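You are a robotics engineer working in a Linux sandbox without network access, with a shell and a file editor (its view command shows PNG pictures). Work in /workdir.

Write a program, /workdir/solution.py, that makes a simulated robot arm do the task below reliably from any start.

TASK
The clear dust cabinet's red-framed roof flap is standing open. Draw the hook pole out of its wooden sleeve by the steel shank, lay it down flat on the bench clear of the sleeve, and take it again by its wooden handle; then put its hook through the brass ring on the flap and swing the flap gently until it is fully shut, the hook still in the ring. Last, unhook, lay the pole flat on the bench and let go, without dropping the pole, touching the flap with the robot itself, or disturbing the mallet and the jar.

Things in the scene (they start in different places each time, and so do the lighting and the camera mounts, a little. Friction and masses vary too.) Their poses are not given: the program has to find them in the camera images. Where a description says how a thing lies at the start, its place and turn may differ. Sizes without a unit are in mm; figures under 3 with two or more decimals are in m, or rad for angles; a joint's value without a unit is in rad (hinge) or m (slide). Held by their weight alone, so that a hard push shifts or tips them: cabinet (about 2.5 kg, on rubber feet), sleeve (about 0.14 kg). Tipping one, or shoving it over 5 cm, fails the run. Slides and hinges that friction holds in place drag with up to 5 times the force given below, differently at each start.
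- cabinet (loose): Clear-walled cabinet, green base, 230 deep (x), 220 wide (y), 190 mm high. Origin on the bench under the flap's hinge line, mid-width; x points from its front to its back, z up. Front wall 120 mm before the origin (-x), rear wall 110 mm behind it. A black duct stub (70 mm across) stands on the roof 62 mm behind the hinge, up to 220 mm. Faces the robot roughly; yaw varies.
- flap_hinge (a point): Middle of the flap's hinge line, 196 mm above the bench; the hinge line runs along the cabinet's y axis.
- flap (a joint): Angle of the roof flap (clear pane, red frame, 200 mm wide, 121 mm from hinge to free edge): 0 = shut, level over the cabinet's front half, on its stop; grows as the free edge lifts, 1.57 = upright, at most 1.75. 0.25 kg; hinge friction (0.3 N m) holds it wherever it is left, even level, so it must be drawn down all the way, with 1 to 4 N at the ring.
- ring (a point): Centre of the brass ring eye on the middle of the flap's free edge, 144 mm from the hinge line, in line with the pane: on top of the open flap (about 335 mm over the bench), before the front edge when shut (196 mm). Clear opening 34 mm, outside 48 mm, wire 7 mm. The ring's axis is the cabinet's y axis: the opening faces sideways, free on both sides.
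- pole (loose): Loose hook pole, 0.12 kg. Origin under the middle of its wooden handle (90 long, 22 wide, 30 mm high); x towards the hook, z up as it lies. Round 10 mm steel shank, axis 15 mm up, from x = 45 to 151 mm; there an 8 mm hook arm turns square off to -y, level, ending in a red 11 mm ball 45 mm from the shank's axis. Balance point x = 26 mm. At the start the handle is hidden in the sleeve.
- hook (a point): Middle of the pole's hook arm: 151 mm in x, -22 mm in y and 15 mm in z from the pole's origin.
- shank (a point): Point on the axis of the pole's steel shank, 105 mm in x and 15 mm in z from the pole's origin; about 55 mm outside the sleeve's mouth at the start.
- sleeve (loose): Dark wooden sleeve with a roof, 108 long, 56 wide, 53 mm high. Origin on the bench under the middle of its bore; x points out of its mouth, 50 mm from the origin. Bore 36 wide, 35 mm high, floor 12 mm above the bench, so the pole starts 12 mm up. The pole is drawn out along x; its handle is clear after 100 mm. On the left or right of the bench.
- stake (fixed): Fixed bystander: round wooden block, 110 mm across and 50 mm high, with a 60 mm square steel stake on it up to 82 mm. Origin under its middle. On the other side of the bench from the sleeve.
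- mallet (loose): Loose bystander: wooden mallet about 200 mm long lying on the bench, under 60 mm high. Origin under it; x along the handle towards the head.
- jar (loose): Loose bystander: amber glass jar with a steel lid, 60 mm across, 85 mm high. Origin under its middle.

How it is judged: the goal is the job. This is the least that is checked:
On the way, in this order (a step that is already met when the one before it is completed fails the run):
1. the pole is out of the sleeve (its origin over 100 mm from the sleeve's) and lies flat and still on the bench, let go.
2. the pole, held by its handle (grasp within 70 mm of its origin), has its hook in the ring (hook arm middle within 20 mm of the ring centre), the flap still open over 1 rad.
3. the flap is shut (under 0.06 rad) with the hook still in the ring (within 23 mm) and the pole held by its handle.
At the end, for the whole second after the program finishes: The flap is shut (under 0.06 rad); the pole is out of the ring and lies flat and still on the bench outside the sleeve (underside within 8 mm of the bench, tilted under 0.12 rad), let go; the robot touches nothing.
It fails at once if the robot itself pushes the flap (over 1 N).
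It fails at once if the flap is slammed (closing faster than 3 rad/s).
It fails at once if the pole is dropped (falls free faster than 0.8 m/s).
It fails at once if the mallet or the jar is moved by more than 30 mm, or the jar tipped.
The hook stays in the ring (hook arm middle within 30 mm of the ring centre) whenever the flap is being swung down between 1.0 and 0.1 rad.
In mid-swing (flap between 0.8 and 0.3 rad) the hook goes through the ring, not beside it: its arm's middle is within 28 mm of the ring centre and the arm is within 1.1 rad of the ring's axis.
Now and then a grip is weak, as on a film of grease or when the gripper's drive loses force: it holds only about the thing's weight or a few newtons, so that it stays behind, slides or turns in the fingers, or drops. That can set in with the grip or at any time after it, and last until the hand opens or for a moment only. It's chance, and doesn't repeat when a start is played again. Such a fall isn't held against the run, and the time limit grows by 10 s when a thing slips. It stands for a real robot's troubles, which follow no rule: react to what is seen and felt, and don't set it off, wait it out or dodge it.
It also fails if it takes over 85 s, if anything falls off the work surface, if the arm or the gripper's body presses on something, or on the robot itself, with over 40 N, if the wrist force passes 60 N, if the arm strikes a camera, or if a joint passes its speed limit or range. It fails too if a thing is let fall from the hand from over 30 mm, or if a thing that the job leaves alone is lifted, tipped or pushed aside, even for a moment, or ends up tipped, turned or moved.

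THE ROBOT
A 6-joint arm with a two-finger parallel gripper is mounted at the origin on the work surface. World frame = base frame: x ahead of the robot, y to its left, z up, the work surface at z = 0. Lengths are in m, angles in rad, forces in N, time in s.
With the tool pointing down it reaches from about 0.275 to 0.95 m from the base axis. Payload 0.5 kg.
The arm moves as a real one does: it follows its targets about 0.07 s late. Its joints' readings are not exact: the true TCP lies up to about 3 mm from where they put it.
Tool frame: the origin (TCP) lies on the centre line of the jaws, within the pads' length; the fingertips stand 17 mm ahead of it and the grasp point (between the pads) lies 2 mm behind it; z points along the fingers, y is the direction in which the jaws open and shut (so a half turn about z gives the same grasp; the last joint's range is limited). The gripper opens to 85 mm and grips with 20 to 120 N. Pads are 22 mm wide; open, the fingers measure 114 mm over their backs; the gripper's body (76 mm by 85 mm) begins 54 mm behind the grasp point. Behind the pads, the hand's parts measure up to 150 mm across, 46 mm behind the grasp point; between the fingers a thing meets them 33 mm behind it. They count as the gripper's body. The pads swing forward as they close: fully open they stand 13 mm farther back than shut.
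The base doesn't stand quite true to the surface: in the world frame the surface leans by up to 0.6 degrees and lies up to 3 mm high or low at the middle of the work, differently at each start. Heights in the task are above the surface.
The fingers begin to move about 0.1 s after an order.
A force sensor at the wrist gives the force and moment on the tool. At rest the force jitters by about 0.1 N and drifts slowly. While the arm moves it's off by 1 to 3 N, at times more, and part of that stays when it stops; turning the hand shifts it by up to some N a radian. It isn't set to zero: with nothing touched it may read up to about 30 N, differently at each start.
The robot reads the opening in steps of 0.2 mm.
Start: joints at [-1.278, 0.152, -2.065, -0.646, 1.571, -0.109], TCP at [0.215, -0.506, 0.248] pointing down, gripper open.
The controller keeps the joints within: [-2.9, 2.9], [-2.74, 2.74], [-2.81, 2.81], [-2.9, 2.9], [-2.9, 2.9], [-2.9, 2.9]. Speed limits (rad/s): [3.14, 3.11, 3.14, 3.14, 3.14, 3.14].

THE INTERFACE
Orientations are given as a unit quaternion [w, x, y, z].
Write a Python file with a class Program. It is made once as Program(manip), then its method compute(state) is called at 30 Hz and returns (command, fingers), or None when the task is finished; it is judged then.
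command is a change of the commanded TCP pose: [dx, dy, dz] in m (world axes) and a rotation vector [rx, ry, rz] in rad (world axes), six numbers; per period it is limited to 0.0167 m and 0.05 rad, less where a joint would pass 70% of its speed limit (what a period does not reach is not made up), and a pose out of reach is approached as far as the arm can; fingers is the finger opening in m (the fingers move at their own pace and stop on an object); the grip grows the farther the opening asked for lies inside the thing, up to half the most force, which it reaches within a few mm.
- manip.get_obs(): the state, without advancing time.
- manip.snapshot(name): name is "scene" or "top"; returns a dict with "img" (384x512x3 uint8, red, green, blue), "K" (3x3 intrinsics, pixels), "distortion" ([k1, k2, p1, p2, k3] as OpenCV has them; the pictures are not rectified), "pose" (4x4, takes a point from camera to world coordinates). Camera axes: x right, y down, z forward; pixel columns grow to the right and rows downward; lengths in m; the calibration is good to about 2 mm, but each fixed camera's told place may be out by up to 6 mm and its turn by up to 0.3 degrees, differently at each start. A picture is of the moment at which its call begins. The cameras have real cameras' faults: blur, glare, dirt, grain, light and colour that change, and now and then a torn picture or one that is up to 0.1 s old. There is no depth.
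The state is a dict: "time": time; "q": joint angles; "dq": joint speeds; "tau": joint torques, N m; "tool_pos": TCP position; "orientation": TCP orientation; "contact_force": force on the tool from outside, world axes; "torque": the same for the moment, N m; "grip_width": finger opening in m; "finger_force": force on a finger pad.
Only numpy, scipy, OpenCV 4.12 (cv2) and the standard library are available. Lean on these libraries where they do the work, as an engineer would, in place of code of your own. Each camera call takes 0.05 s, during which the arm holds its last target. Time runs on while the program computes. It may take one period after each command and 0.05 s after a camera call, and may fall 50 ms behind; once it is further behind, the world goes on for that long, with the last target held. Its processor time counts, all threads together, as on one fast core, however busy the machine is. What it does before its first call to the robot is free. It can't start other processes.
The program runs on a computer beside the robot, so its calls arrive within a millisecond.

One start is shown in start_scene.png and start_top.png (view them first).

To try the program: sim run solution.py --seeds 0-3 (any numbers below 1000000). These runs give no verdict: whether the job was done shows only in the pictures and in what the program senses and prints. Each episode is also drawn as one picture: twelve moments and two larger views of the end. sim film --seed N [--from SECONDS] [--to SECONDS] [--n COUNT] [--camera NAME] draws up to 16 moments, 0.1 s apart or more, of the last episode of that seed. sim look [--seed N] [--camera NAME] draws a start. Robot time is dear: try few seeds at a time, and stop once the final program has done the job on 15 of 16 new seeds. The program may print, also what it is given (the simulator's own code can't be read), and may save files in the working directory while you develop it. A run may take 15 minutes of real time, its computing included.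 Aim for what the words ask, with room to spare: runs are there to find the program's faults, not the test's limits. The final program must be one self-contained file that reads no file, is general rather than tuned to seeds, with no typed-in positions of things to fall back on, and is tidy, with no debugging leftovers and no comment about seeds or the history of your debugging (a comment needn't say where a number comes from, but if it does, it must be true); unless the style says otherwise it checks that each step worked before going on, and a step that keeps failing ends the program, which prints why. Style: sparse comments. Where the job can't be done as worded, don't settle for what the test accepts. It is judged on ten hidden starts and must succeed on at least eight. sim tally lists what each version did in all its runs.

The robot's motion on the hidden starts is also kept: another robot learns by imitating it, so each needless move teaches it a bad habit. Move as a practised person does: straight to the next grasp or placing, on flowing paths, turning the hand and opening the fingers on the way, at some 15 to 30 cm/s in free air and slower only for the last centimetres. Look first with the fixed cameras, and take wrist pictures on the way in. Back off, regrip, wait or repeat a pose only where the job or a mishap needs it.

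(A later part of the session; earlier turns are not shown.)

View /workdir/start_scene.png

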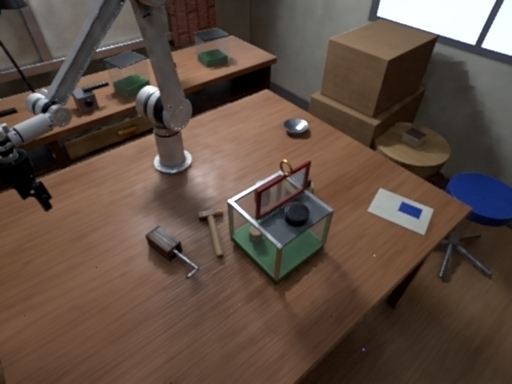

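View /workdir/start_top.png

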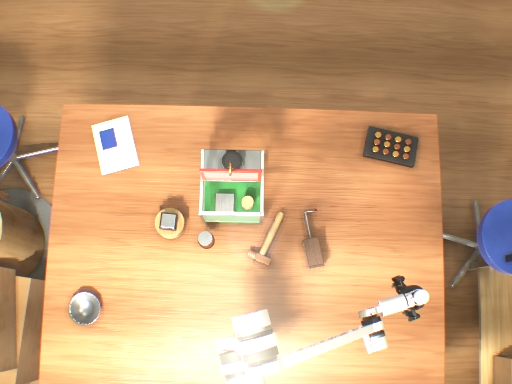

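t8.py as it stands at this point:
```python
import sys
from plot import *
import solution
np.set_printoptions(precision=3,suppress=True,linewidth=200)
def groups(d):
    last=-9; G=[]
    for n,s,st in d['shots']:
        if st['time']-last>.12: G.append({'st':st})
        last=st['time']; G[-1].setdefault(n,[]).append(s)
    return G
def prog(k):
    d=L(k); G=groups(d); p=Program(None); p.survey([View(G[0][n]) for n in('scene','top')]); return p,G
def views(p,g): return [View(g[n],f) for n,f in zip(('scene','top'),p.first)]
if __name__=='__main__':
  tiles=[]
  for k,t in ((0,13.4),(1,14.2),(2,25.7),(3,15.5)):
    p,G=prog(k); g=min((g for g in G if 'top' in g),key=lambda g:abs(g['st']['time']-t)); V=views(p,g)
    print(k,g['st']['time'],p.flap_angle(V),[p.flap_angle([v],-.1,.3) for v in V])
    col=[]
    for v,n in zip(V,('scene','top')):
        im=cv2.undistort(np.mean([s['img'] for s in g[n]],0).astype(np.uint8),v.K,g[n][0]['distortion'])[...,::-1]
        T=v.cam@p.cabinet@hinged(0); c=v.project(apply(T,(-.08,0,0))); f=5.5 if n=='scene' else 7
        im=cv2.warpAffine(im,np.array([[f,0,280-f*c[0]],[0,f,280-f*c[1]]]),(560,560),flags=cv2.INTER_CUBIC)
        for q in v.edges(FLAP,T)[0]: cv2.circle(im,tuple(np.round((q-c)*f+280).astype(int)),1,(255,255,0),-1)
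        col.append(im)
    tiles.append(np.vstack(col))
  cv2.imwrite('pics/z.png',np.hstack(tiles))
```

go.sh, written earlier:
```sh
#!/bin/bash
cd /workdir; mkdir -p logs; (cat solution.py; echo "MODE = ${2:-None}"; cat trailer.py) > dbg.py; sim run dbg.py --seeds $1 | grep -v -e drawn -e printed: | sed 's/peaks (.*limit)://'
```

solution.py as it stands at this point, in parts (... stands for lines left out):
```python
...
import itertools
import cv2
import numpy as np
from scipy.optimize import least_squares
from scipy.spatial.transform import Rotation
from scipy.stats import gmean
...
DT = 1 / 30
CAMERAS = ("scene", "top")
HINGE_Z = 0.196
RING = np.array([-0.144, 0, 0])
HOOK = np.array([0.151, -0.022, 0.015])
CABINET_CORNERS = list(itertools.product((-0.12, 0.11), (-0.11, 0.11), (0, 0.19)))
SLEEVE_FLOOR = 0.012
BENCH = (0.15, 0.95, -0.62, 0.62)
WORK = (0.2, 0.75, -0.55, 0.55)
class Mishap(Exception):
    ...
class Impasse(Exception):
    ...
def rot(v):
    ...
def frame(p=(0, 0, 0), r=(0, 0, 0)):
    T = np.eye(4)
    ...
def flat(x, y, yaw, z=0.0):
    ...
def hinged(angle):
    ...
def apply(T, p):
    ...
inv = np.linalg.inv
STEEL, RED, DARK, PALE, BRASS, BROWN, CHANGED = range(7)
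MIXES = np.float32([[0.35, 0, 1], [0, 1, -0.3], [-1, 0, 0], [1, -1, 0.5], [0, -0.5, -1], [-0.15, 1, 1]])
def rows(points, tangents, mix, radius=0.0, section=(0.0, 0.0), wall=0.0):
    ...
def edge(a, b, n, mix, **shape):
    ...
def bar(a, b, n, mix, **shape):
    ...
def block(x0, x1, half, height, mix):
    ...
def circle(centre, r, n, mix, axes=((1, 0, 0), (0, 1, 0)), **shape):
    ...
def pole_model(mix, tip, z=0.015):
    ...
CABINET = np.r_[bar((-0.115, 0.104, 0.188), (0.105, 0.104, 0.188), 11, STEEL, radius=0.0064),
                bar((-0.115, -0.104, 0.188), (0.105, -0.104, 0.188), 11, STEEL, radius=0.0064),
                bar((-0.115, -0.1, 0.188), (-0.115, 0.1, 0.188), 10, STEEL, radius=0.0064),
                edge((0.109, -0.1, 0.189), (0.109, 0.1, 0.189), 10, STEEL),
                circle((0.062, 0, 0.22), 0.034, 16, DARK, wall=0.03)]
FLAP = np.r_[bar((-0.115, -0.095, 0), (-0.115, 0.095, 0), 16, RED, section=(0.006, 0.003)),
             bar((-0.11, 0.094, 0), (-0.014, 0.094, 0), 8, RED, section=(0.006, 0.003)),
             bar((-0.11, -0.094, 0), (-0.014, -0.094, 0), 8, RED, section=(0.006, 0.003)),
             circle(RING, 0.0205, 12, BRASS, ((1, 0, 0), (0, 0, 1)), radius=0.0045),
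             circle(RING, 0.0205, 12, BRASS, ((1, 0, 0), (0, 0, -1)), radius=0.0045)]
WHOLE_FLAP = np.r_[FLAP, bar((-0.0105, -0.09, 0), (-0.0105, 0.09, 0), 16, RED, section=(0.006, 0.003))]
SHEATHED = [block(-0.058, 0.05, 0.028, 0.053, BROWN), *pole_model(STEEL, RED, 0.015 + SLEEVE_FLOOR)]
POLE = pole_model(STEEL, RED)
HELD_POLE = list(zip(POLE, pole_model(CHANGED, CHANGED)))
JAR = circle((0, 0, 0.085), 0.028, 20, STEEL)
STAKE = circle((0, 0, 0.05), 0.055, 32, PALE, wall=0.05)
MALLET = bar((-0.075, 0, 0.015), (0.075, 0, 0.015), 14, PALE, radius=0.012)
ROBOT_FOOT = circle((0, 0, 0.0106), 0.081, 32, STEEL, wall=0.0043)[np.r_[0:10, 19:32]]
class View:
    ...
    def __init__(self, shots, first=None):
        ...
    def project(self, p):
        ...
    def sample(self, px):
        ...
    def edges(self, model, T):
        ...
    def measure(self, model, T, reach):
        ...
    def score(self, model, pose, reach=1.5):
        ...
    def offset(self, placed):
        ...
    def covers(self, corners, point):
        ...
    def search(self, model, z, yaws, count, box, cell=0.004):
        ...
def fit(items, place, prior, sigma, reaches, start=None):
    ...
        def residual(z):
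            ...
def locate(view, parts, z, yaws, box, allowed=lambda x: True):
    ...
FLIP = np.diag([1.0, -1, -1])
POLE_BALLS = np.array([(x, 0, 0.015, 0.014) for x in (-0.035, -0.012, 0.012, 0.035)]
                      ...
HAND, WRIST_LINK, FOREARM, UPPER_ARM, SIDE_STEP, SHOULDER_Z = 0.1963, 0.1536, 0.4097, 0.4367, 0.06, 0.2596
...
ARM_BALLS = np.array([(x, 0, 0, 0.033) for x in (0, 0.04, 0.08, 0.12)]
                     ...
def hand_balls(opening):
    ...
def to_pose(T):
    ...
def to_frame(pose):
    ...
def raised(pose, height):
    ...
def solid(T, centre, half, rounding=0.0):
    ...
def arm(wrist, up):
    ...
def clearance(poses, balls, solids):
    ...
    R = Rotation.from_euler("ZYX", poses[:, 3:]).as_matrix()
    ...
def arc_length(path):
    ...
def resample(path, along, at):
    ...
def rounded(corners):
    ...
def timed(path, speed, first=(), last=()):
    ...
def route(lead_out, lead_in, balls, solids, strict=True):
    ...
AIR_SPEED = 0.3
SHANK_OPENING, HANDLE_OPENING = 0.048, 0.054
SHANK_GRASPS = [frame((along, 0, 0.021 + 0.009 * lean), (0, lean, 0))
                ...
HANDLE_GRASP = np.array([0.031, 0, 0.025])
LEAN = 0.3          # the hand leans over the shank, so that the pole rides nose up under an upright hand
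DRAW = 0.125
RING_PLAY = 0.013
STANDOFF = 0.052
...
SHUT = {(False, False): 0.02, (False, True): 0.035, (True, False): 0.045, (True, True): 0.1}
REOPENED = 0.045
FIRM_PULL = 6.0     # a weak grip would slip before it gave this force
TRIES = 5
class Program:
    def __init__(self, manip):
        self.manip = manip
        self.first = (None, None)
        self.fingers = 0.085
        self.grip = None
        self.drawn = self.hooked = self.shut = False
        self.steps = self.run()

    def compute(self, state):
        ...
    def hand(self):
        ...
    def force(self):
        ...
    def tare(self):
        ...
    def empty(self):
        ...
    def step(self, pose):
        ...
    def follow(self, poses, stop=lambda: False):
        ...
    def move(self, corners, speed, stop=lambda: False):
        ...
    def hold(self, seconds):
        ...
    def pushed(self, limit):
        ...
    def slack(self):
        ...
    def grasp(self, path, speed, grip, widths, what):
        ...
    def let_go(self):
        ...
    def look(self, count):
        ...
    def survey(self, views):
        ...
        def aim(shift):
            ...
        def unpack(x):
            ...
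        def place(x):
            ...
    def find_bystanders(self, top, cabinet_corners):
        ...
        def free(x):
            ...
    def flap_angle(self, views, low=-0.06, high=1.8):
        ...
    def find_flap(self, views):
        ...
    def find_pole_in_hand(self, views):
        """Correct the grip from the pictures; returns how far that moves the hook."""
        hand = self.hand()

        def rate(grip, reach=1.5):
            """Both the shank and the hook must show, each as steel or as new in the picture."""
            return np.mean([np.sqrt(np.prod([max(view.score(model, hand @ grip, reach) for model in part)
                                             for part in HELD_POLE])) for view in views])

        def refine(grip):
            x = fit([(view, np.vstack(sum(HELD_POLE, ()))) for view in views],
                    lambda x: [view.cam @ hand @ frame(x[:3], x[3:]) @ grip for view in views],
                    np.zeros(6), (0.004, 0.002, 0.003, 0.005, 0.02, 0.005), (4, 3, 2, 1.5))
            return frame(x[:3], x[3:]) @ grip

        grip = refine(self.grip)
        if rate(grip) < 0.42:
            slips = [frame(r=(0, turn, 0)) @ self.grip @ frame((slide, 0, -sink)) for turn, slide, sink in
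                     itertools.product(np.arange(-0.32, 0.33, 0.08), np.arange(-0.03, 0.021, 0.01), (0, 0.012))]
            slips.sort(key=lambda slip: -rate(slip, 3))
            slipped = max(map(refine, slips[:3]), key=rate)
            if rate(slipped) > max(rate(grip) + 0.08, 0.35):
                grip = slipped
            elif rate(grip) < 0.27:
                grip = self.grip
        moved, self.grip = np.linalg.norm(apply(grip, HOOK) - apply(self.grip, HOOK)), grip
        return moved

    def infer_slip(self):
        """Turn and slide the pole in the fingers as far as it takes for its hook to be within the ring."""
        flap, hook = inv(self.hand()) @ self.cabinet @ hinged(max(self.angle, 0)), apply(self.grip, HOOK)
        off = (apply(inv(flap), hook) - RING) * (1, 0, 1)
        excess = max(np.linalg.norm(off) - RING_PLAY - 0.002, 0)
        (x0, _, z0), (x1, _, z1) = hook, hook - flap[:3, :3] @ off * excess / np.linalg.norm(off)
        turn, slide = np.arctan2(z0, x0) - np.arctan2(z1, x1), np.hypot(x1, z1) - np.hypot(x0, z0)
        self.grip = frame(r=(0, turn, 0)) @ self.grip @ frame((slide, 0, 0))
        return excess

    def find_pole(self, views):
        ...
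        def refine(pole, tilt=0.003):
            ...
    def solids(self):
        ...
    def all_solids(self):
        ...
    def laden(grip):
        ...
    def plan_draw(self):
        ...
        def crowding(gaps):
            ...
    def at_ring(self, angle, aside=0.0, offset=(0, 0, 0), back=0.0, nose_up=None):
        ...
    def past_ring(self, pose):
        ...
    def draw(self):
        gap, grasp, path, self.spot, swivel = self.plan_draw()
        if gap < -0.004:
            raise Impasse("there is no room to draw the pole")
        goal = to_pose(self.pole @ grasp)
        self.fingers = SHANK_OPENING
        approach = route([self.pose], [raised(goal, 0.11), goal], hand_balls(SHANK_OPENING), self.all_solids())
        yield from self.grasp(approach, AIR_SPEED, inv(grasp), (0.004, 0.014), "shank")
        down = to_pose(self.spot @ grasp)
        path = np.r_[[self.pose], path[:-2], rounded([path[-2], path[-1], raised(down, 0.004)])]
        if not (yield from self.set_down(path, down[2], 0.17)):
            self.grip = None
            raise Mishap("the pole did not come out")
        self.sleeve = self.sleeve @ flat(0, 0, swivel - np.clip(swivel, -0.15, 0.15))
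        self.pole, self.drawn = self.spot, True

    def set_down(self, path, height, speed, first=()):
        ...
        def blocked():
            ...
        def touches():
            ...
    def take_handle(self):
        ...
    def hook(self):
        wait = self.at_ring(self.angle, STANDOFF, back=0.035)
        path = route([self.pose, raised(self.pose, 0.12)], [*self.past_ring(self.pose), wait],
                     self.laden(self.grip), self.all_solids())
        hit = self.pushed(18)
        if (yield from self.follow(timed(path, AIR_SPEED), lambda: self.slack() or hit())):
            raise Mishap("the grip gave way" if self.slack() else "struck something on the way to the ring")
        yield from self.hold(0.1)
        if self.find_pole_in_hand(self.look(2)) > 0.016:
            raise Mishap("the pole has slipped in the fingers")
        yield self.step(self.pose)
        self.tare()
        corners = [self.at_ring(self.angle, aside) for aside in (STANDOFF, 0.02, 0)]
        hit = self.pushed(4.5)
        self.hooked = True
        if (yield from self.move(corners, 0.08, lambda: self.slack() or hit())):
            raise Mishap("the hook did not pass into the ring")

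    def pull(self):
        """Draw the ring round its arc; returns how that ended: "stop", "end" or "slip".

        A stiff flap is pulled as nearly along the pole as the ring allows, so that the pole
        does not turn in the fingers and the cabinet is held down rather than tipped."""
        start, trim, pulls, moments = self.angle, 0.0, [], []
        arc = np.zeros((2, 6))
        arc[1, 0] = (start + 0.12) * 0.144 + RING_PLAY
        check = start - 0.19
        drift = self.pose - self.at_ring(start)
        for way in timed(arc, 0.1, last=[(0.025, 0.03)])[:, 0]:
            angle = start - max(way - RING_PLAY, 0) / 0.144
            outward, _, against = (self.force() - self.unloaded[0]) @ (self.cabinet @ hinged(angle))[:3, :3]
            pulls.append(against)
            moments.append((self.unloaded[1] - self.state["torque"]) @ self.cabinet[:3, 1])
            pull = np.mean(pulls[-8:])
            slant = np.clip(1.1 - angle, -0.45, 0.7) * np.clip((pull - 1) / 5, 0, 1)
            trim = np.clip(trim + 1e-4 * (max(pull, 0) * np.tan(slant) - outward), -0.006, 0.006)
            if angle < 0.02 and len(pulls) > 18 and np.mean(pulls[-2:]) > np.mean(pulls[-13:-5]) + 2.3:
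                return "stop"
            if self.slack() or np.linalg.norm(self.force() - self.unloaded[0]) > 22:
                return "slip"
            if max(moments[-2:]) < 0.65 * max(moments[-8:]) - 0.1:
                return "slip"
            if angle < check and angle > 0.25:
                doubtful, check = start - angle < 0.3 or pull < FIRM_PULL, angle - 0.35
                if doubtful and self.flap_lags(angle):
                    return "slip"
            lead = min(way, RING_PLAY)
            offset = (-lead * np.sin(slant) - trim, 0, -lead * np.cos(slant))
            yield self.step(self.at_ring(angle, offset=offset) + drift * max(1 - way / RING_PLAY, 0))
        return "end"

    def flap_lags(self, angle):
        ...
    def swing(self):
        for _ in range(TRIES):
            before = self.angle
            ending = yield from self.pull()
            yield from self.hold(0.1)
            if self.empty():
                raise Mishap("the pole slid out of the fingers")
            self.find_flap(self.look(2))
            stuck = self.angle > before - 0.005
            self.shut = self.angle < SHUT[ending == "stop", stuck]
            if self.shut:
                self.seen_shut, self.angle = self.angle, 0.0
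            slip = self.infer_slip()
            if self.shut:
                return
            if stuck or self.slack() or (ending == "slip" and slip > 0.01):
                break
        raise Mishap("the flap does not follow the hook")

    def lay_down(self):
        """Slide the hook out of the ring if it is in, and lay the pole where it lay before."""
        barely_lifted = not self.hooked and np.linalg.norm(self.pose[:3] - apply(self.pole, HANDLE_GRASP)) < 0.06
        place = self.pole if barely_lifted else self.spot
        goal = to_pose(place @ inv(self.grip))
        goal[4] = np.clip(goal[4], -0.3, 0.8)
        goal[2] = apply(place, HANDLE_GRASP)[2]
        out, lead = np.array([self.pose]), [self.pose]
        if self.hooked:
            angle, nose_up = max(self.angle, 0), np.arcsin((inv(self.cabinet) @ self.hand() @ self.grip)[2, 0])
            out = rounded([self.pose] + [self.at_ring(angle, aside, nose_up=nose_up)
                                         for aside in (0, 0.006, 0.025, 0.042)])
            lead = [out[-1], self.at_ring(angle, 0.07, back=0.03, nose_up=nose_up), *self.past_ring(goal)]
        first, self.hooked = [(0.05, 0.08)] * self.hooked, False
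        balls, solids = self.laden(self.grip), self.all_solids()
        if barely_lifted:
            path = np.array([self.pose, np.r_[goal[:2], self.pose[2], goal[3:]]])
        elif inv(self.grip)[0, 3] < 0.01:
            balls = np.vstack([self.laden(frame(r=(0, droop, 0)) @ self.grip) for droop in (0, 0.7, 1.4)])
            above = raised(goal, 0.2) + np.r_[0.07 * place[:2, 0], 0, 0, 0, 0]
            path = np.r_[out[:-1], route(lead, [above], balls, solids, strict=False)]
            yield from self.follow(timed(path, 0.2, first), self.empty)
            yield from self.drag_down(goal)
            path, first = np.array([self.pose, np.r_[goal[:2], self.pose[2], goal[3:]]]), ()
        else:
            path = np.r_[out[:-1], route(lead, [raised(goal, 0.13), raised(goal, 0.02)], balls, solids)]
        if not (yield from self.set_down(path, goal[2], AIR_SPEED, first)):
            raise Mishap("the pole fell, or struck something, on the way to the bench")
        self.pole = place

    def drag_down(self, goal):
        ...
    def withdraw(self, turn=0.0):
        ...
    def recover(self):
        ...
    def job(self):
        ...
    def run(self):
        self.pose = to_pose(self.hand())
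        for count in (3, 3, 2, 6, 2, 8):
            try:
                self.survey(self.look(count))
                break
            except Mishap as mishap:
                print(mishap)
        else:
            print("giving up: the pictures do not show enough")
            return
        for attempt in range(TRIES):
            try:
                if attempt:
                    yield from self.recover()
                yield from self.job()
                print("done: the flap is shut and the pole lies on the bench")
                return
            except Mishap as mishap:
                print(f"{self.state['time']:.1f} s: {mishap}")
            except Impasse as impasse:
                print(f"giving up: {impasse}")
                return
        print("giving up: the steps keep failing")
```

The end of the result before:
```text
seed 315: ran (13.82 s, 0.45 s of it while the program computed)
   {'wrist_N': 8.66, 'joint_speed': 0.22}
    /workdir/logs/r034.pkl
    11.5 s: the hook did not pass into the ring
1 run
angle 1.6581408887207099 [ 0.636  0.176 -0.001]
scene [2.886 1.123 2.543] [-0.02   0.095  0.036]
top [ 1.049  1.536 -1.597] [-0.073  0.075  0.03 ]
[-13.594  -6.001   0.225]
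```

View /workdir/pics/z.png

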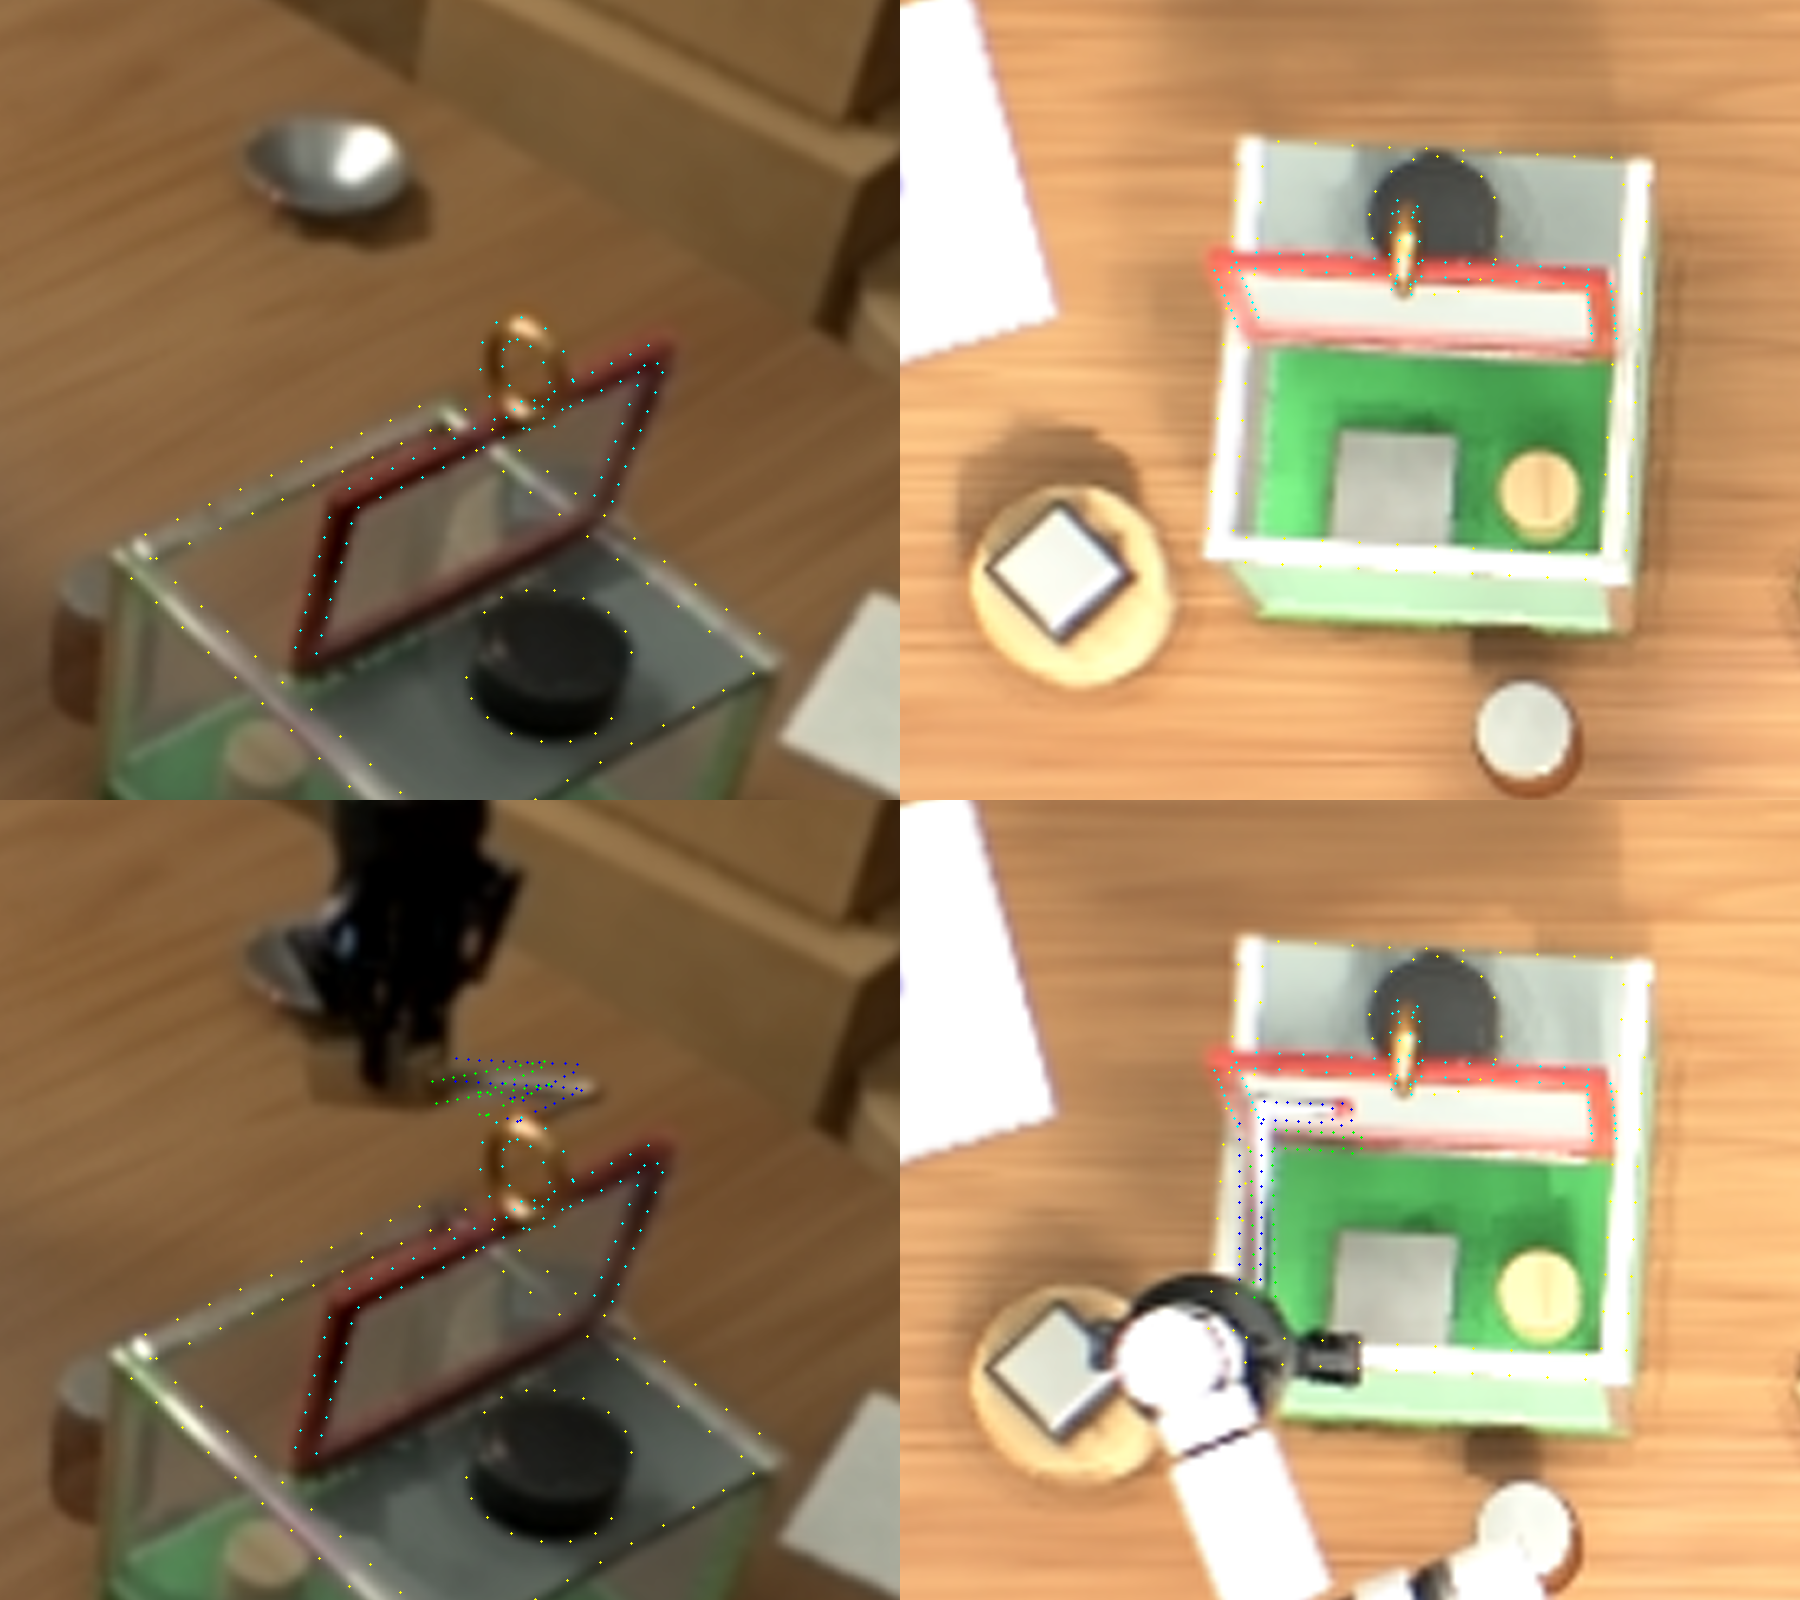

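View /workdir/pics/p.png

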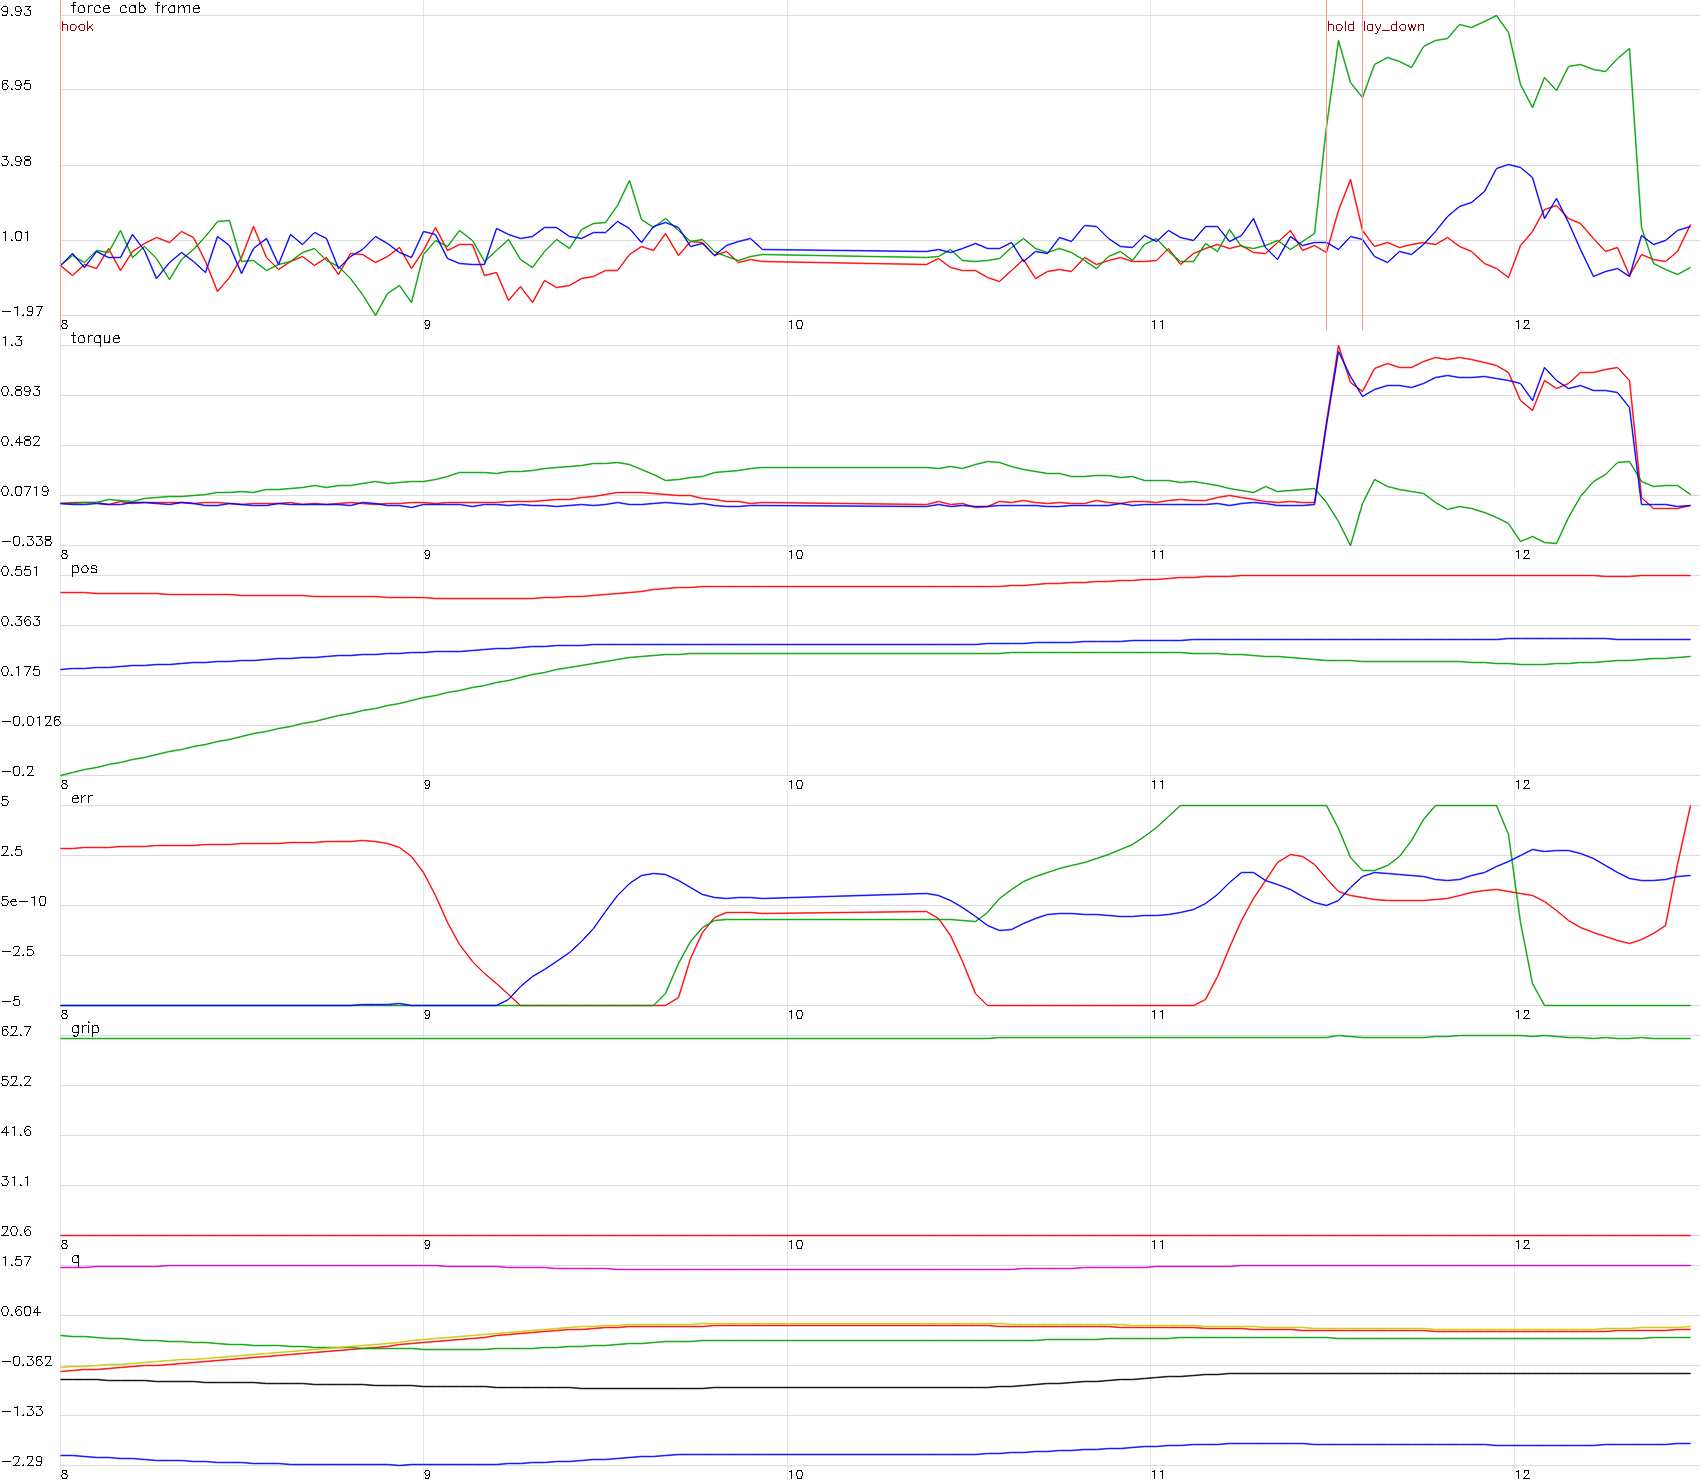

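```bash
cd /workdir && cat > t29.py <<'E'
from t8 import *
def cases():
  for k in range(1,40):
    try: p,G=prog(k); d=L(k)
    except Exception: continue
    T=np.array([s['time'] for s in d['st']])
    for g in G[1:]:
        if 'top' not in g or 'scene' not in g: continue
        i=min(np.searchsorted(T,g['st']['time']),len(T)-1)
        if 'hook' in d['st'][i-1]['ph'] and 'hook' in d['st'][min(i+1,len(T)-1)]['ph']: yield k,p,g,views(p,g)
g0=inv(frame(HANDLE_GRASP,(0,LEAN,0)))
if __name__=='__main__':
  for k,p,g,V in cases():
    p.state=g['st']; hand=p.hand()
    def rates(grip,reach=1.5): return np.array([np.sqrt(np.prod([max(v.score(m,hand@grip,reach) for m in part) for part in HELD_POLE])) for v in V])
    def refine(grip):
        x=fit([(v,np.vstack(sum(HELD_POLE,()))) for v in V],lambda x:[v.cam@hand@frame(x[:3],x[3:])@grip for v in V],np.zeros(6),(0.004,0.002,0.003,0.005,0.02,0.005),(4,3,2,1.5))
        return frame(x[:3],x[3:])@grip
    a=refine(g0)
    slips=[frame(r=(0,t,0))@g0@frame((s,0,-z)) for t,s,z in itertools.product(np.arange(-.32,.33,.08),np.arange(-.03,.021,.01),(0,.012))]
    slips.sort(key=lambda s:-rates(s,3).mean()); b=max(map(refine,slips[:3]),key=lambda s:rates(s).mean())
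    off=lambda x:np.round(1000*(apply(x,HOOK)-apply(g0,HOOK)))
    print(k,'%.1f'%g['st']['time'],'nom',rates(g0,3).round(2),'ref',off(a),rates(a).round(2),'alt',off(b),rates(b).round(2))
E
export OMP_NUM_THREADS=1 OPENBLAS_NUM_THREADS=1; python t29.py
```

```text
1 10.0 nom [0.63 0.86] ref [-0.  1. -1.] [0.54 0.76] alt [-0.  1. -1.] [0.54 0.76]
2 9.8 nom [0.55 0.64] ref [-4. -2. -2.] [0.43 0.72] alt [-4. -2. -2.] [0.43 0.72]
2 21.4 nom [0.44 0.77] ref [-2. -2.  3.] [0.41 0.75] alt [-2. -2.  3.] [0.41 0.75]
3 11.0 nom [0.64 0.59] ref [-1.  1. -3.] [0.58 0.54] alt [-2.  1. -7.] [0.65 0.53]
4 9.9 nom [0.6  0.82] ref [ 1. -2.  2.] [0.46 0.72] alt [ 1. -2.  1.] [0.45 0.74]
5 10.1 nom [0.63 0.72] ref [-4. -2. -1.] [0.48 0.76] alt [-4. -2. -1.] [0.48 0.76]
6 9.8 nom [0.62 0.68] ref [-0.  2. -1.] [0.56 0.53] alt [-0.  2. -1.] [0.57 0.55]
8 9.8 nom [0.56 0.76] ref [-3.  5. -1.] [0.44 0.91] alt [-3.  5.  2.] [0.44 0.92]
9 9.7 nom [0.41 0.62] ref [ 1.  1. -1.] [0.37 0.47] alt [ 1. -1. -2.] [0.36 0.54]
10 9.8 nom [0.29 0.52] ref [ 2. -5. -2.] [0.24 0.55] alt [ 4. -5. -5.] [0.24 0.58]
12 13.1 nom [0.39 0.67] ref [ 2. -0. 10.] [0.48 0.68] alt [ 2. -0. 12.] [0.46 0.67]
13 10.4 nom [0.46 0.8 ] ref [-1. -2. -0.] [0.28 0.74] alt [-1. -3.  4.] [0.29 0.77]
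14 10.7 nom [0.38 0.37] ref [5. 2. 1.] [0.15 0.38] alt [-18.   3.  -5.] [0.42 0.57]
15 14.5 nom [0.44 0.64] ref [-0. -0.  4.] [0.38 0.53] alt [-10.   3. -57.] [0.31 0.7 ]
16 19.4 nom [0.42 0.83] ref [-0. -4. -2.] [0.36 0.82] alt [-0. -4. -2.] [0.36 0.82]
17 9.3 nom [0.55 0.7 ] ref [ 0. -1.  0.] [0.42 0.6 ] alt [ 0. -1.  0.] [0.42 0.6 ]
18 10.7 nom [0.39 0.81] ref [ 1. -1. -0.] [0.33 0.73] alt [ 1. -1. -3.] [0.4  0.74]
19 14.7 nom [0.45 0.83] ref [-0. -3.  1.] [0.25 0.76] alt [-0. -3.  5.] [0.29 0.77]
20 10.2 nom [0.35 0.78] ref [-1. -2.  1.] [0.23 0.77] alt [  1.   1. -54.] [0.24 0.76]
21 9.6 nom [0.48 0.63] ref [-2.  3. -0.] [0.34 0.54] alt [-2.  3. -2.] [0.34 0.57]
21 23.8 nom [0.35 0.67] ref [-1. -1.  1.] [0.23 0.57] alt [-1.  0. -0.] [0.22 0.6 ]
22 15.4 nom [0.41 0.73] ref [ 2.  2. -1.] [0.31 0.67] alt [ 2.  2. -7.] [0.38 0.66]
23 10.2 nom [0.35 0.78] ref [-1. -2.  1.] [0.23 0.77] alt [  1.   1. -54.] [0.24 0.76]
23 24.4 nom [0.38 0.77] ref [-2. -2.  0.] [0.24 0.78] alt [-2. -2. -1.] [0.22 0.8 ]
24 9.4 nom [0.66 0.87] ref [-2.  1.  0.] [0.49 0.8 ] alt [-2.  1.  0.] [0.49 0.8 ]
25 9.3 nom [0.39 0.67] ref [ 1.  1. -4.] [0.37 0.6 ] alt [ 0.  1. -9.] [0.46 0.62]
26 9.4 nom [0.36 0.67] ref [ 1. -2. -2.] [0.36 0.61] alt [ 1. -2. -2.] [0.36 0.61]
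27 10.2 nom [0.4  0.79] ref [-1. -1.  1.] [0.26 0.71] alt [-1. -1.  1.] [0.26 0.71]
28 10.3 nom [0.37 0.48] ref [ 3.  1. -3.] [0.39 0.3 ] alt [ 3.  2. -7.] [0.4 0.3]
29 9.9 nom [0.37 0.64] ref [ 1.  3. -4.] [0.37 0.55] alt [ 1.  3. -4.] [0.37 0.55]
30 10.8 nom [0.5 0.6] ref [-2. -2. -2.] [0.38 0.54] alt [-2. -2. -1.] [0.38 0.55]
31 10.9 nom [0.44 0.81] ref [-1. -1. -1.] [0.33 0.75] alt [-1. -1. -5.] [0.33 0.75]
32 10.6 nom [0.51 0.82] ref [-1. -1. -1.] [0.39 0.74] alt [-1. -1. -1.] [0.39 0.74]
33 11.4 nom [0.37 0.71] ref [-3. -0. -3.] [0.33 0.66] alt [-3. -0. -7.] [0.35 0.68]
33 25.9 nom [0.47 0.81] ref [ 1. -2. -3.] [0.45 0.77] alt [ 1. -2. -6.] [0.46 0.77]
33 37.1 nom [0.5  0.82] ref [ 1. -2. -3.] [0.48 0.77] alt [ 1. -2. -3.] [0.48 0.77]
33 48.3 nom [0.47 0.81] ref [ 2. -2. -4.] [0.46 0.76] alt [ 2. -2. -4.] [0.46 0.76]
33 59.6 nom [0.46 0.81] ref [ 1. -2. -3.] [0.45 0.75] alt [ 2. -2. -7.] [0.46 0.78]
34 9.9 nom [0.36 0.4 ] ref [ 1. -4. -1.] [0.25 0.42] alt [-14.  -6.   0.] [0.32 0.68]
```

```bash
cd /workdir && cp solution.py solution_v17.py && python - <<'E'
s=open('solution.py').read()
def r(a,b):
    global s
    assert s.count(a)==1,a
    s=s.replace(a,b)
r('''            """Both the shank and the hook must show, each as steel or as new in the picture."""
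            return np.mean([np.sqrt(np.prod([max(view.score(model, hand @ grip, reach) for model in part)
                                             for part in HELD_POLE])) for view in views])
''','''            """For each view: both the shank and the hook must show, each as steel or as new in the picture."""
            return np.sqrt([np.prod([max(view.score(model, hand @ grip, reach) for model in part)
                                     for part in HELD_POLE]) for view in views])
''')
r('''        if rate(grip) < 0.42:
''','''        seen = rate(grip)
        if seen[0] < 0.3 or seen.mean() < 0.42:
''')
r('''            slips.sort(key=lambda slip: -rate(slip, 3))
            slipped = max(map(refine, slips[:3]), key=rate)
            if rate(slipped) > max(rate(grip) + 0.08, 0.35):
                grip = slipped
            elif rate(grip) < 0.27:
''','''            slips.sort(key=lambda slip: -rate(slip, 3).prod())
            slipped = max(map(refine, slips[:3]), key=lambda slip: rate(slip).prod())
            # From above a shadow can pass for the pole, and it would show the same slip after every regrip.
            hook, (scene_gain, top_gain) = apply(slipped, HOOK), rate(slipped) - seen
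            repeated = any(np.linalg.norm(hook - earlier) < 0.006 for earlier in self.slipped_hooks)
            if scene_gain > 0.14 and top_gain > -0.05 and not repeated:
                grip = slipped
                self.slipped_hooks.append(hook)
            elif seen.mean() < 0.27:
''')
r('''        self.grip = None
        self.drawn''','''        self.grip = None
        self.slipped_hooks = []
        self.drawn''')
r('''            angle, nose_up = max(self.angle, 0), np.arcsin((inv(self.cabinet) @ self.hand() @ self.grip)[2, 0])
            out = rounded([self.pose] + [self.at_ring(angle, aside, nose_up=nose_up)
                                         for aside in (0, 0.006, 0.025, 0.042)])
''','''            pole = inv(self.cabinet) @ self.hand() @ self.grip
            angle, nose_up = max(self.angle, 0), np.arcsin(pole[2, 0])
            asides = np.maximum((0, 0.006, 0.025, 0.042), apply(pole, HOOK)[1])
            out = rounded([self.pose] + [self.at_ring(angle, aside, nose_up=nose_up) for aside in asides])
''')
r('''        for attempt in range(TRIES):
            try:
                if attempt:
                    yield from self.recover()
''','''        for attempt in range(TRIES + 1):
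            try:
                if attempt:
                    yield from self.recover()
                if attempt == TRIES and not self.shut:
                    break
''')
open('solution.py','w').write(s)
E
cat > t30.py <<'E'
from t29 import *
import solution_v17 as old
res={}
for k,p,g,V in cases():
    if k in(14,) : fakes=[(0,0)]
    else: fakes=[(0,0),(.012,0),(.02,0),(.028,0),(0,-.12),(0,-.24),(.015,-.12),(-.014,0)]
    p.state=g['st']
    for f in fakes:
        o=[]
        for cls in(old.Program,Program):
            p.grip=frame(r=(0,f[1],0))@g0@frame((f[0],0,0)); p.slipped_hooks=[]
            t=time.time() if 0 else 0
            m=cls.find_pole_in_hand(p,V); e=np.linalg.norm((apply(p.grip,HOOK)-apply(g0,HOOK))[[0,2]])
            o+=[e*1000,m*1000]
        if k==14: print('real slip',np.round(o)); continue
        res.setdefault(f,[]).append(o)
        if f==(0,0) and max(o)>7: print(k,np.round(o))
for f,o in res.items():
    o=np.array(o); print(f,len(o),'old: in %d regrip %d miss %d'%(((o[:,0]<10)&(o[:,1]<=16)).sum(),(o[:,1]>16).sum(),((o[:,0]>=10)&(o[:,1]<=16)).sum()),' new: in %d regrip %d miss %d'%(((o[:,2]<10)&(o[:,3]<=16)).sum(),(o[:,3]>16).sum(),((o[:,2]>=10)&(o[:,3]<=16)).sum()))
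E
export OMP_NUM_THREADS=1 OPENBLAS_NUM_THREADS=1; python t30.py
```

```text
12 [10. 10. 10. 10.]
real slip [18. 18. 18. 18.]
34 [14. 15.  2.  5.]
(0, 0) 38 old: in 36 regrip 0 miss 2  new: in 37 regrip 0 miss 1
(0.012, 0) 38 old: in 29 regrip 5 miss 4  new: in 19 regrip 1 miss 18
(0.02, 0) 38 old: in 0 regrip 34 miss 4  new: in 0 regrip 14 miss 24
(0.028, 0) 38 old: in 0 regrip 36 miss 2  new: in 0 regrip 24 miss 14
(0, -0.12) 38 old: in 11 regrip 12 miss 15  new: in 17 regrip 18 miss 3
(0, -0.24) 38 old: in 0 regrip 23 miss 15  new: in 0 regrip 36 miss 2
(0.015, -0.12) 38 old: in 1 regrip 27 miss 10  new: in 0 regrip 27 miss 11
(-0.014, 0) 38 old: in 30 regrip 2 miss 6  new: in 26 regrip 1 miss 11
```

```bash
cd /workdir && cat > t31.py <<'E'
from t29 import *
import pickle
BALL=circle((0.151,-0.045,.015),0,10,RED,radius=.005)
out=[]
for k,p,g,V in cases():
    p.state=g['st']; hand=p.hand()
    def parts(grip,reach=1.5): return np.array([[v.score(m,hand@grip,reach) for part in HELD_POLE for m in part]+[v.score(BALL,hand@grip,2.5)] for v in V])
    def rates(grip,reach=1.5): return np.array([np.sqrt(np.prod([max(v.score(m,hand@grip,reach) for m in part) for part in HELD_POLE])) for v in V])
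    def refine(grip):
        x=fit([(v,np.vstack(sum(HELD_POLE,()))) for v in V],lambda x:[v.cam@hand@frame(x[:3],x[3:])@grip for v in V],np.zeros(6),(0.004,0.002,0.003,0.005,0.02,0.005),(4,3,2,1.5))
        return frame(x[:3],x[3:])@grip
    for f in ([(0,0)] if k==14 else [(0,0),(.012,0),(.02,0),(.028,0),(0,-.12),(0,-.24),(.015,-.12),(-.014,0)]):
        gb=frame(r=(0,f[1],0))@g0@frame((f[0],0,0)); a=refine(gb)
        slips=[frame(r=(0,t,0))@gb@frame((s,0,-z)) for t,s,z in itertools.product(np.arange(-.32,.33,.08),np.arange(-.03,.021,.01),(0,.012))]
        slips.sort(key=lambda s:-rates(s,3).prod()); b=max(map(refine,slips[:3]),key=lambda s:rates(s).prod())
        off=lambda x:1000*(apply(x,HOOK)-apply(g0,HOOK))
        out.append(dict(k=k,f=f,b0=off(gb),a=off(a),b=off(b),pa=parts(a),pb=parts(b),ra=rates(a),rb=rates(b)))
        if k in(14,34) and f==(0,0): print(k,out[-1]['a'],out[-1]['b'],'\n',out[-1]['pa'],'\n',out[-1]['pb'])
pickle.dump(out,open('slips.pkl','wb'))
for o in out:
    if o['f']==(.02,0): print(o['k'],o['a'].round(),o['b'].round(),o['ra'].round(2),o['rb'].round(2),o['pa'][:,4].round(2),o['pb'][:,4].round(2))
E
export OMP_NUM_THREADS=1 OPENBLAS_NUM_THREADS=1; python t31.py
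```

```text
14 [4.939 2.273 1.194] [-17.504   2.746  -4.751] 
 [[0.04  0.583 0.04  0.005 0.067]
 [0.181 0.506 0.289 0.065 0.17 ]] 
 [[0.069 0.585 0.182 0.301 0.293]
 [0.172 0.477 0.411 0.687 0.365]]
34 [ 1.482 -4.445 -1.283] [-13.594  -6.001   0.225] 
 [[0.325 0.42  0.145 0.116 0.175]
 [0.267 0.673 0.083 0.262 0.29 ]] 
 [[0.161 0.482 0.209 0.194 0.095]
 [0.319 0.664 0.111 0.704 0.37 ]]
1 [22. -0.  7.] [-0.  1. -1.] [0.16 0.39] [0.54 0.76] [0.06 0.01] [0.45 0.5 ]
2 [14. -3.  6.] [-4. -2. -2.] [0.34 0.41] [0.43 0.72] [0.54 0.03] [0.19 0.41]
2 [19. -2. 10.] [-2. -2.  3.] [0.17 0.36] [0.41 0.75] [0.45 0.14] [0.17 0.24]
3 [21. -0.  7.] [-2.  1. -7.] [0.4  0.31] [0.65 0.53] [0.33 0.  ] [0.32 0.45]
4 [22. -3.  8.] [ 1. -2.  1.] [0.17 0.34] [0.45 0.74] [0.17 0.01] [0.38 0.32]
5 [16. -3.  9.] [-4. -2. -1.] [0.4  0.35] [0.48 0.76] [0.6  0.01] [0.17 0.38]
6 [22. -1. 10.] [-0.  2. -1.] [0.43 0.31] [0.57 0.55] [0.34 0.16] [0.31 0.38]
8 [17.  5.  4.] [-3.  5.  2.] [0.27 0.36] [0.44 0.92] [0.19 0.01] [0.25 0.44]
9 [19. -5. 10.] [ 1. -1. -2.] [0.46 0.25] [0.36 0.54] [0.31 0.15] [0.14 0.33]
10 [15. -6.  4.] [ 4. -5. -5.] [0.33 0.43] [0.24 0.58] [0.25 0.02] [0.16 0.22]
12 [18. -1. 16.] [ 2. -0. 12.] [0.22 0.45] [0.46 0.67] [0.21 0.03] [0.3  0.55]
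13 [19. -5. 10.] [-1. -3. -1.] [0.4  0.26] [0.28 0.77] [0.63 0.2 ] [0.22 0.33]
15 [17. -2. 11.] [-10.   3. -57.] [0.28 0.47] [0.31 0.7 ] [0.35 0.26] [0.08 0.44]
16 [19. -4.  5.] [-0. -4. -2.] [0.16 0.43] [0.36 0.82] [0.36 0.07] [0.18 0.35]
17 [21. -1.  6.] [ 0. -1.  0.] [0.13 0.54] [0.42 0.6 ] [0.13 0.34] [0.31 0.51]
18 [15. -1.  4.] [ 1. -1. -3.] [0.18 0.38] [0.4  0.74] [0.21 0.  ] [0.37 0.32]
19 [19. -4. 10.] [-0. -3.  5.] [0.41 0.26] [0.29 0.77] [0.68 0.21] [0.12 0.29]
20 [19. -4. 10.] [  1.   1. -54.] [0.3  0.32] [0.24 0.76] [0.44 0.17] [0.13 0.35]
21 [18.  1. 10.] [-2.  3. -2.] [0.37 0.3 ] [0.34 0.57] [0.45 0.02] [0.55 0.5 ]
21 [22. -2. 11.] [-1. -1.  1.] [0.28 0.13] [0.23 0.57] [0.47 0.  ] [0.44 0.42]
22 [21.  0.  9.] [ 2.  2. -7.] [0.25 0.3 ] [0.38 0.66] [0.14 0.15] [0.3  0.33]
23 [19. -4. 10.] [  1.   1. -54.] [0.3  0.32] [0.24 0.76] [0.44 0.17] [0.13 0.35]
23 [18. -5.  9.] [-2. -2.  0.] [0.29 0.33] [0.24 0.78] [0.4  0.18] [0.26 0.36]
24 [16.  0.  6.] [-2.  1.  0.] [0.16 0.43] [0.49 0.8 ] [0.19 0.  ] [0.35 0.51]
25 [23. -0.  5.] [ 0.  1. -9.] [0.18 0.35] [0.46 0.62] [0.16 0.12] [0.11 0.46]
26 [16. -2.  3.] [ 1. -2. -2.] [0.24 0.42] [0.36 0.61] [0.25 0.02] [0.38 0.35]
27 [21. -4. 12.] [-1. -1.  1.] [0.31 0.46] [0.26 0.71] [0.35 0.18] [0.23 0.3 ]
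28 [19.  1.  3.] [ 3.  2. -7.] [0.3  0.11] [0.4 0.3] [0.13 0.01] [0.25 0.47]
29 [19.  0.  3.] [ 1.  3. -4.] [0.2 0.4] [0.37 0.55] [0.36 0.08] [0.48 0.6 ]
30 [15. -3.  4.] [-2. -2. -1.] [0.19 0.28] [0.38 0.55] [0.33 0.1 ] [0.45 0.37]
31 [16. -2.  7.] [-1. -1. -5.] [0.36 0.46] [0.33 0.75] [0.28 0.  ] [0.15 0.36]
32 [16. -2.  6.] [-1. -1. -1.] [0.42 0.45] [0.39 0.74] [0.37 0.01] [0.34 0.28]
33 [18. -3.  6.] [-3. -0. -7.] [0.31 0.36] [0.35 0.68] [0.36 0.01] [0.31 0.47]
33 [18. -5. 10.] [ 1. -2. -6.] [0.42 0.2 ] [0.46 0.77] [0.42 0.25] [0.28 0.83]
33 [18. -5.  9.] [ 1. -2. -3.] [0.46 0.19] [0.48 0.77] [0.47 0.22] [0.4  0.84]
33 [18. -5.  9.] [ 2. -2. -4.] [0.44 0.19] [0.46 0.76] [0.42 0.22] [0.32 0.82]
33 [18. -5.  9.] [ 2. -2. -7.] [0.43 0.21] [0.46 0.78] [0.46 0.22] [0.28 0.8 ]
34 [13. -7.  4.] [32. -6. 14.] [0.31 0.42] [0.42 0.42] [0.18 0.  ] [0.08 0.08]
```

```bash
cd /workdir && python - <<'E'
s=open('solution.py').read()
def r(a,b):
    global s
    assert s.count(a)==1,a
    s=s.replace(a,b)
r('''        """Correct the grip from the pictures; returns how far that moves the hook."""
''','''        """The grip as the pictures show it, and how far that puts the hook from where it should be."""
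''')
a=s.index("            # From above a shadow can pass"); b=s.index("    def infer_slip(")
s=s[:a]+'''            scene_gain, top_gain = rate(slipped) - seen
            if (scene_gain + top_gain > 0.16 and rate(slipped).mean() > 0.35) or (scene_gain > 0.14 and top_gain > -0.05):
                grip = slipped
            elif seen.mean() < 0.27:
                grip = self.grip
        return grip, apply(grip, HOOK) - apply(self.grip, HOOK)

'''+s[b:]
r("""            scene_gain, top_gain = rate(slipped) - seen
            if (scene_gain + top_gain > 0.16 and rate(slipped).mean() > 0.35) or (scene_gain > 0.14 and top_gain > -0.05):
""","""            gain = rate(slipped) - seen
            if (gain.mean() > 0.08 and (seen + gain).mean() > 0.35) or (gain[0] > 0.14 and gain[1] > -0.05):
""")
r('''        yield from self.hold(0.1)
        if self.find_pole_in_hand(self.look(2)) > 0.016:
            raise Mishap("the pole has slipped in the fingers")
        yield self.step(self.pose)
        self.tare()
''','''        yield from self.check_grip()
        self.tare()
''')
r('''    def pull(self):
''','''    def check_grip(self):
        """A shadow can pass for the pole, so a slip must show in a second place, and not as before a regrip."""
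        yield from self.hold(0.1)
        grip, slip = self.find_pole_in_hand(self.look(2))
        if np.linalg.norm(slip) > 0.011:
            yield from self.move([self.at_ring(self.angle, STANDOFF, back=0.075)], 0.15)
            yield from self.hold(0.1)
            grip, slip = self.find_pole_in_hand(self.look(2))
        if np.linalg.norm(slip) < 0.008 or all(np.linalg.norm(slip - earlier) > 0.006 for earlier in self.slips):
            self.grip = grip
            self.slips.append(slip)
            if np.linalg.norm(slip) > 0.016:
                raise Mishap("the pole has slipped in the fingers")
        yield self.step(self.pose)

    def pull(self):
''')
r("self.slipped_hooks = []","self.slips = []")
open('solution.py','w').write(s)
t=open('t30.py').read()
t=t.replace("m=cls.find_pole_in_hand(p,V);","m=cls.find_pole_in_hand(p,V)\n            if cls is Program: p.grip,m=m[0],np.linalg.norm(m[1])\n           ")
open('t30.py','w').write(t)
E
export OMP_NUM_THREADS=1 OPENBLAS_NUM_THREADS=1; awk 'length>120{print NR": "$0}' solution.py; python t30.py; ./go.sh 315; python t29.py | tail -2
```

```text
12 [10. 10. 10. 10.]
real slip [18. 18. 18. 18.]
34 [14. 15. 14. 15.]
(0, 0) 38 old: in 36 regrip 0 miss 2  new: in 36 regrip 0 miss 2
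(0.012, 0) 38 old: in 29 regrip 5 miss 4  new: in 29 regrip 5 miss 4
(0.02, 0) 38 old: in 0 regrip 34 miss 4  new: in 0 regrip 34 miss 4
(0.028, 0) 38 old: in 0 regrip 36 miss 2  new: in 0 regrip 35 miss 3
(0, -0.12) 38 old: in 11 regrip 12 miss 15  new: in 17 regrip 18 miss 3
(0, -0.24) 38 old: in 0 regrip 23 miss 15  new: in 0 regrip 36 miss 2
(0.015, -0.12) 38 old: in 1 regrip 27 miss 10  new: in 0 regrip 33 miss 5
(-0.014, 0) 38 old: in 30 regrip 2 miss 6  new: in 30 regrip 2 miss 6
seed 315: ran (24.07 s, 0.62 s of it while the program computed)
   {'wrist_N': 8.15, 'joint_speed': 0.28}
    /workdir/logs/r035.pkl
    done: the flap is shut and the pole lies on the bench
1 run
35 10.0 nom [0.35 0.4 ] ref [ 2. -4. -1.] [0.25 0.42] alt [-14.  -6.   0.] [0.31 0.68]
35 10.9 nom [0.38 0.6 ] ref [ 3. -2. -1.] [0.3  0.51] alt [ 3. -2. -5.] [0.35 0.56]
```

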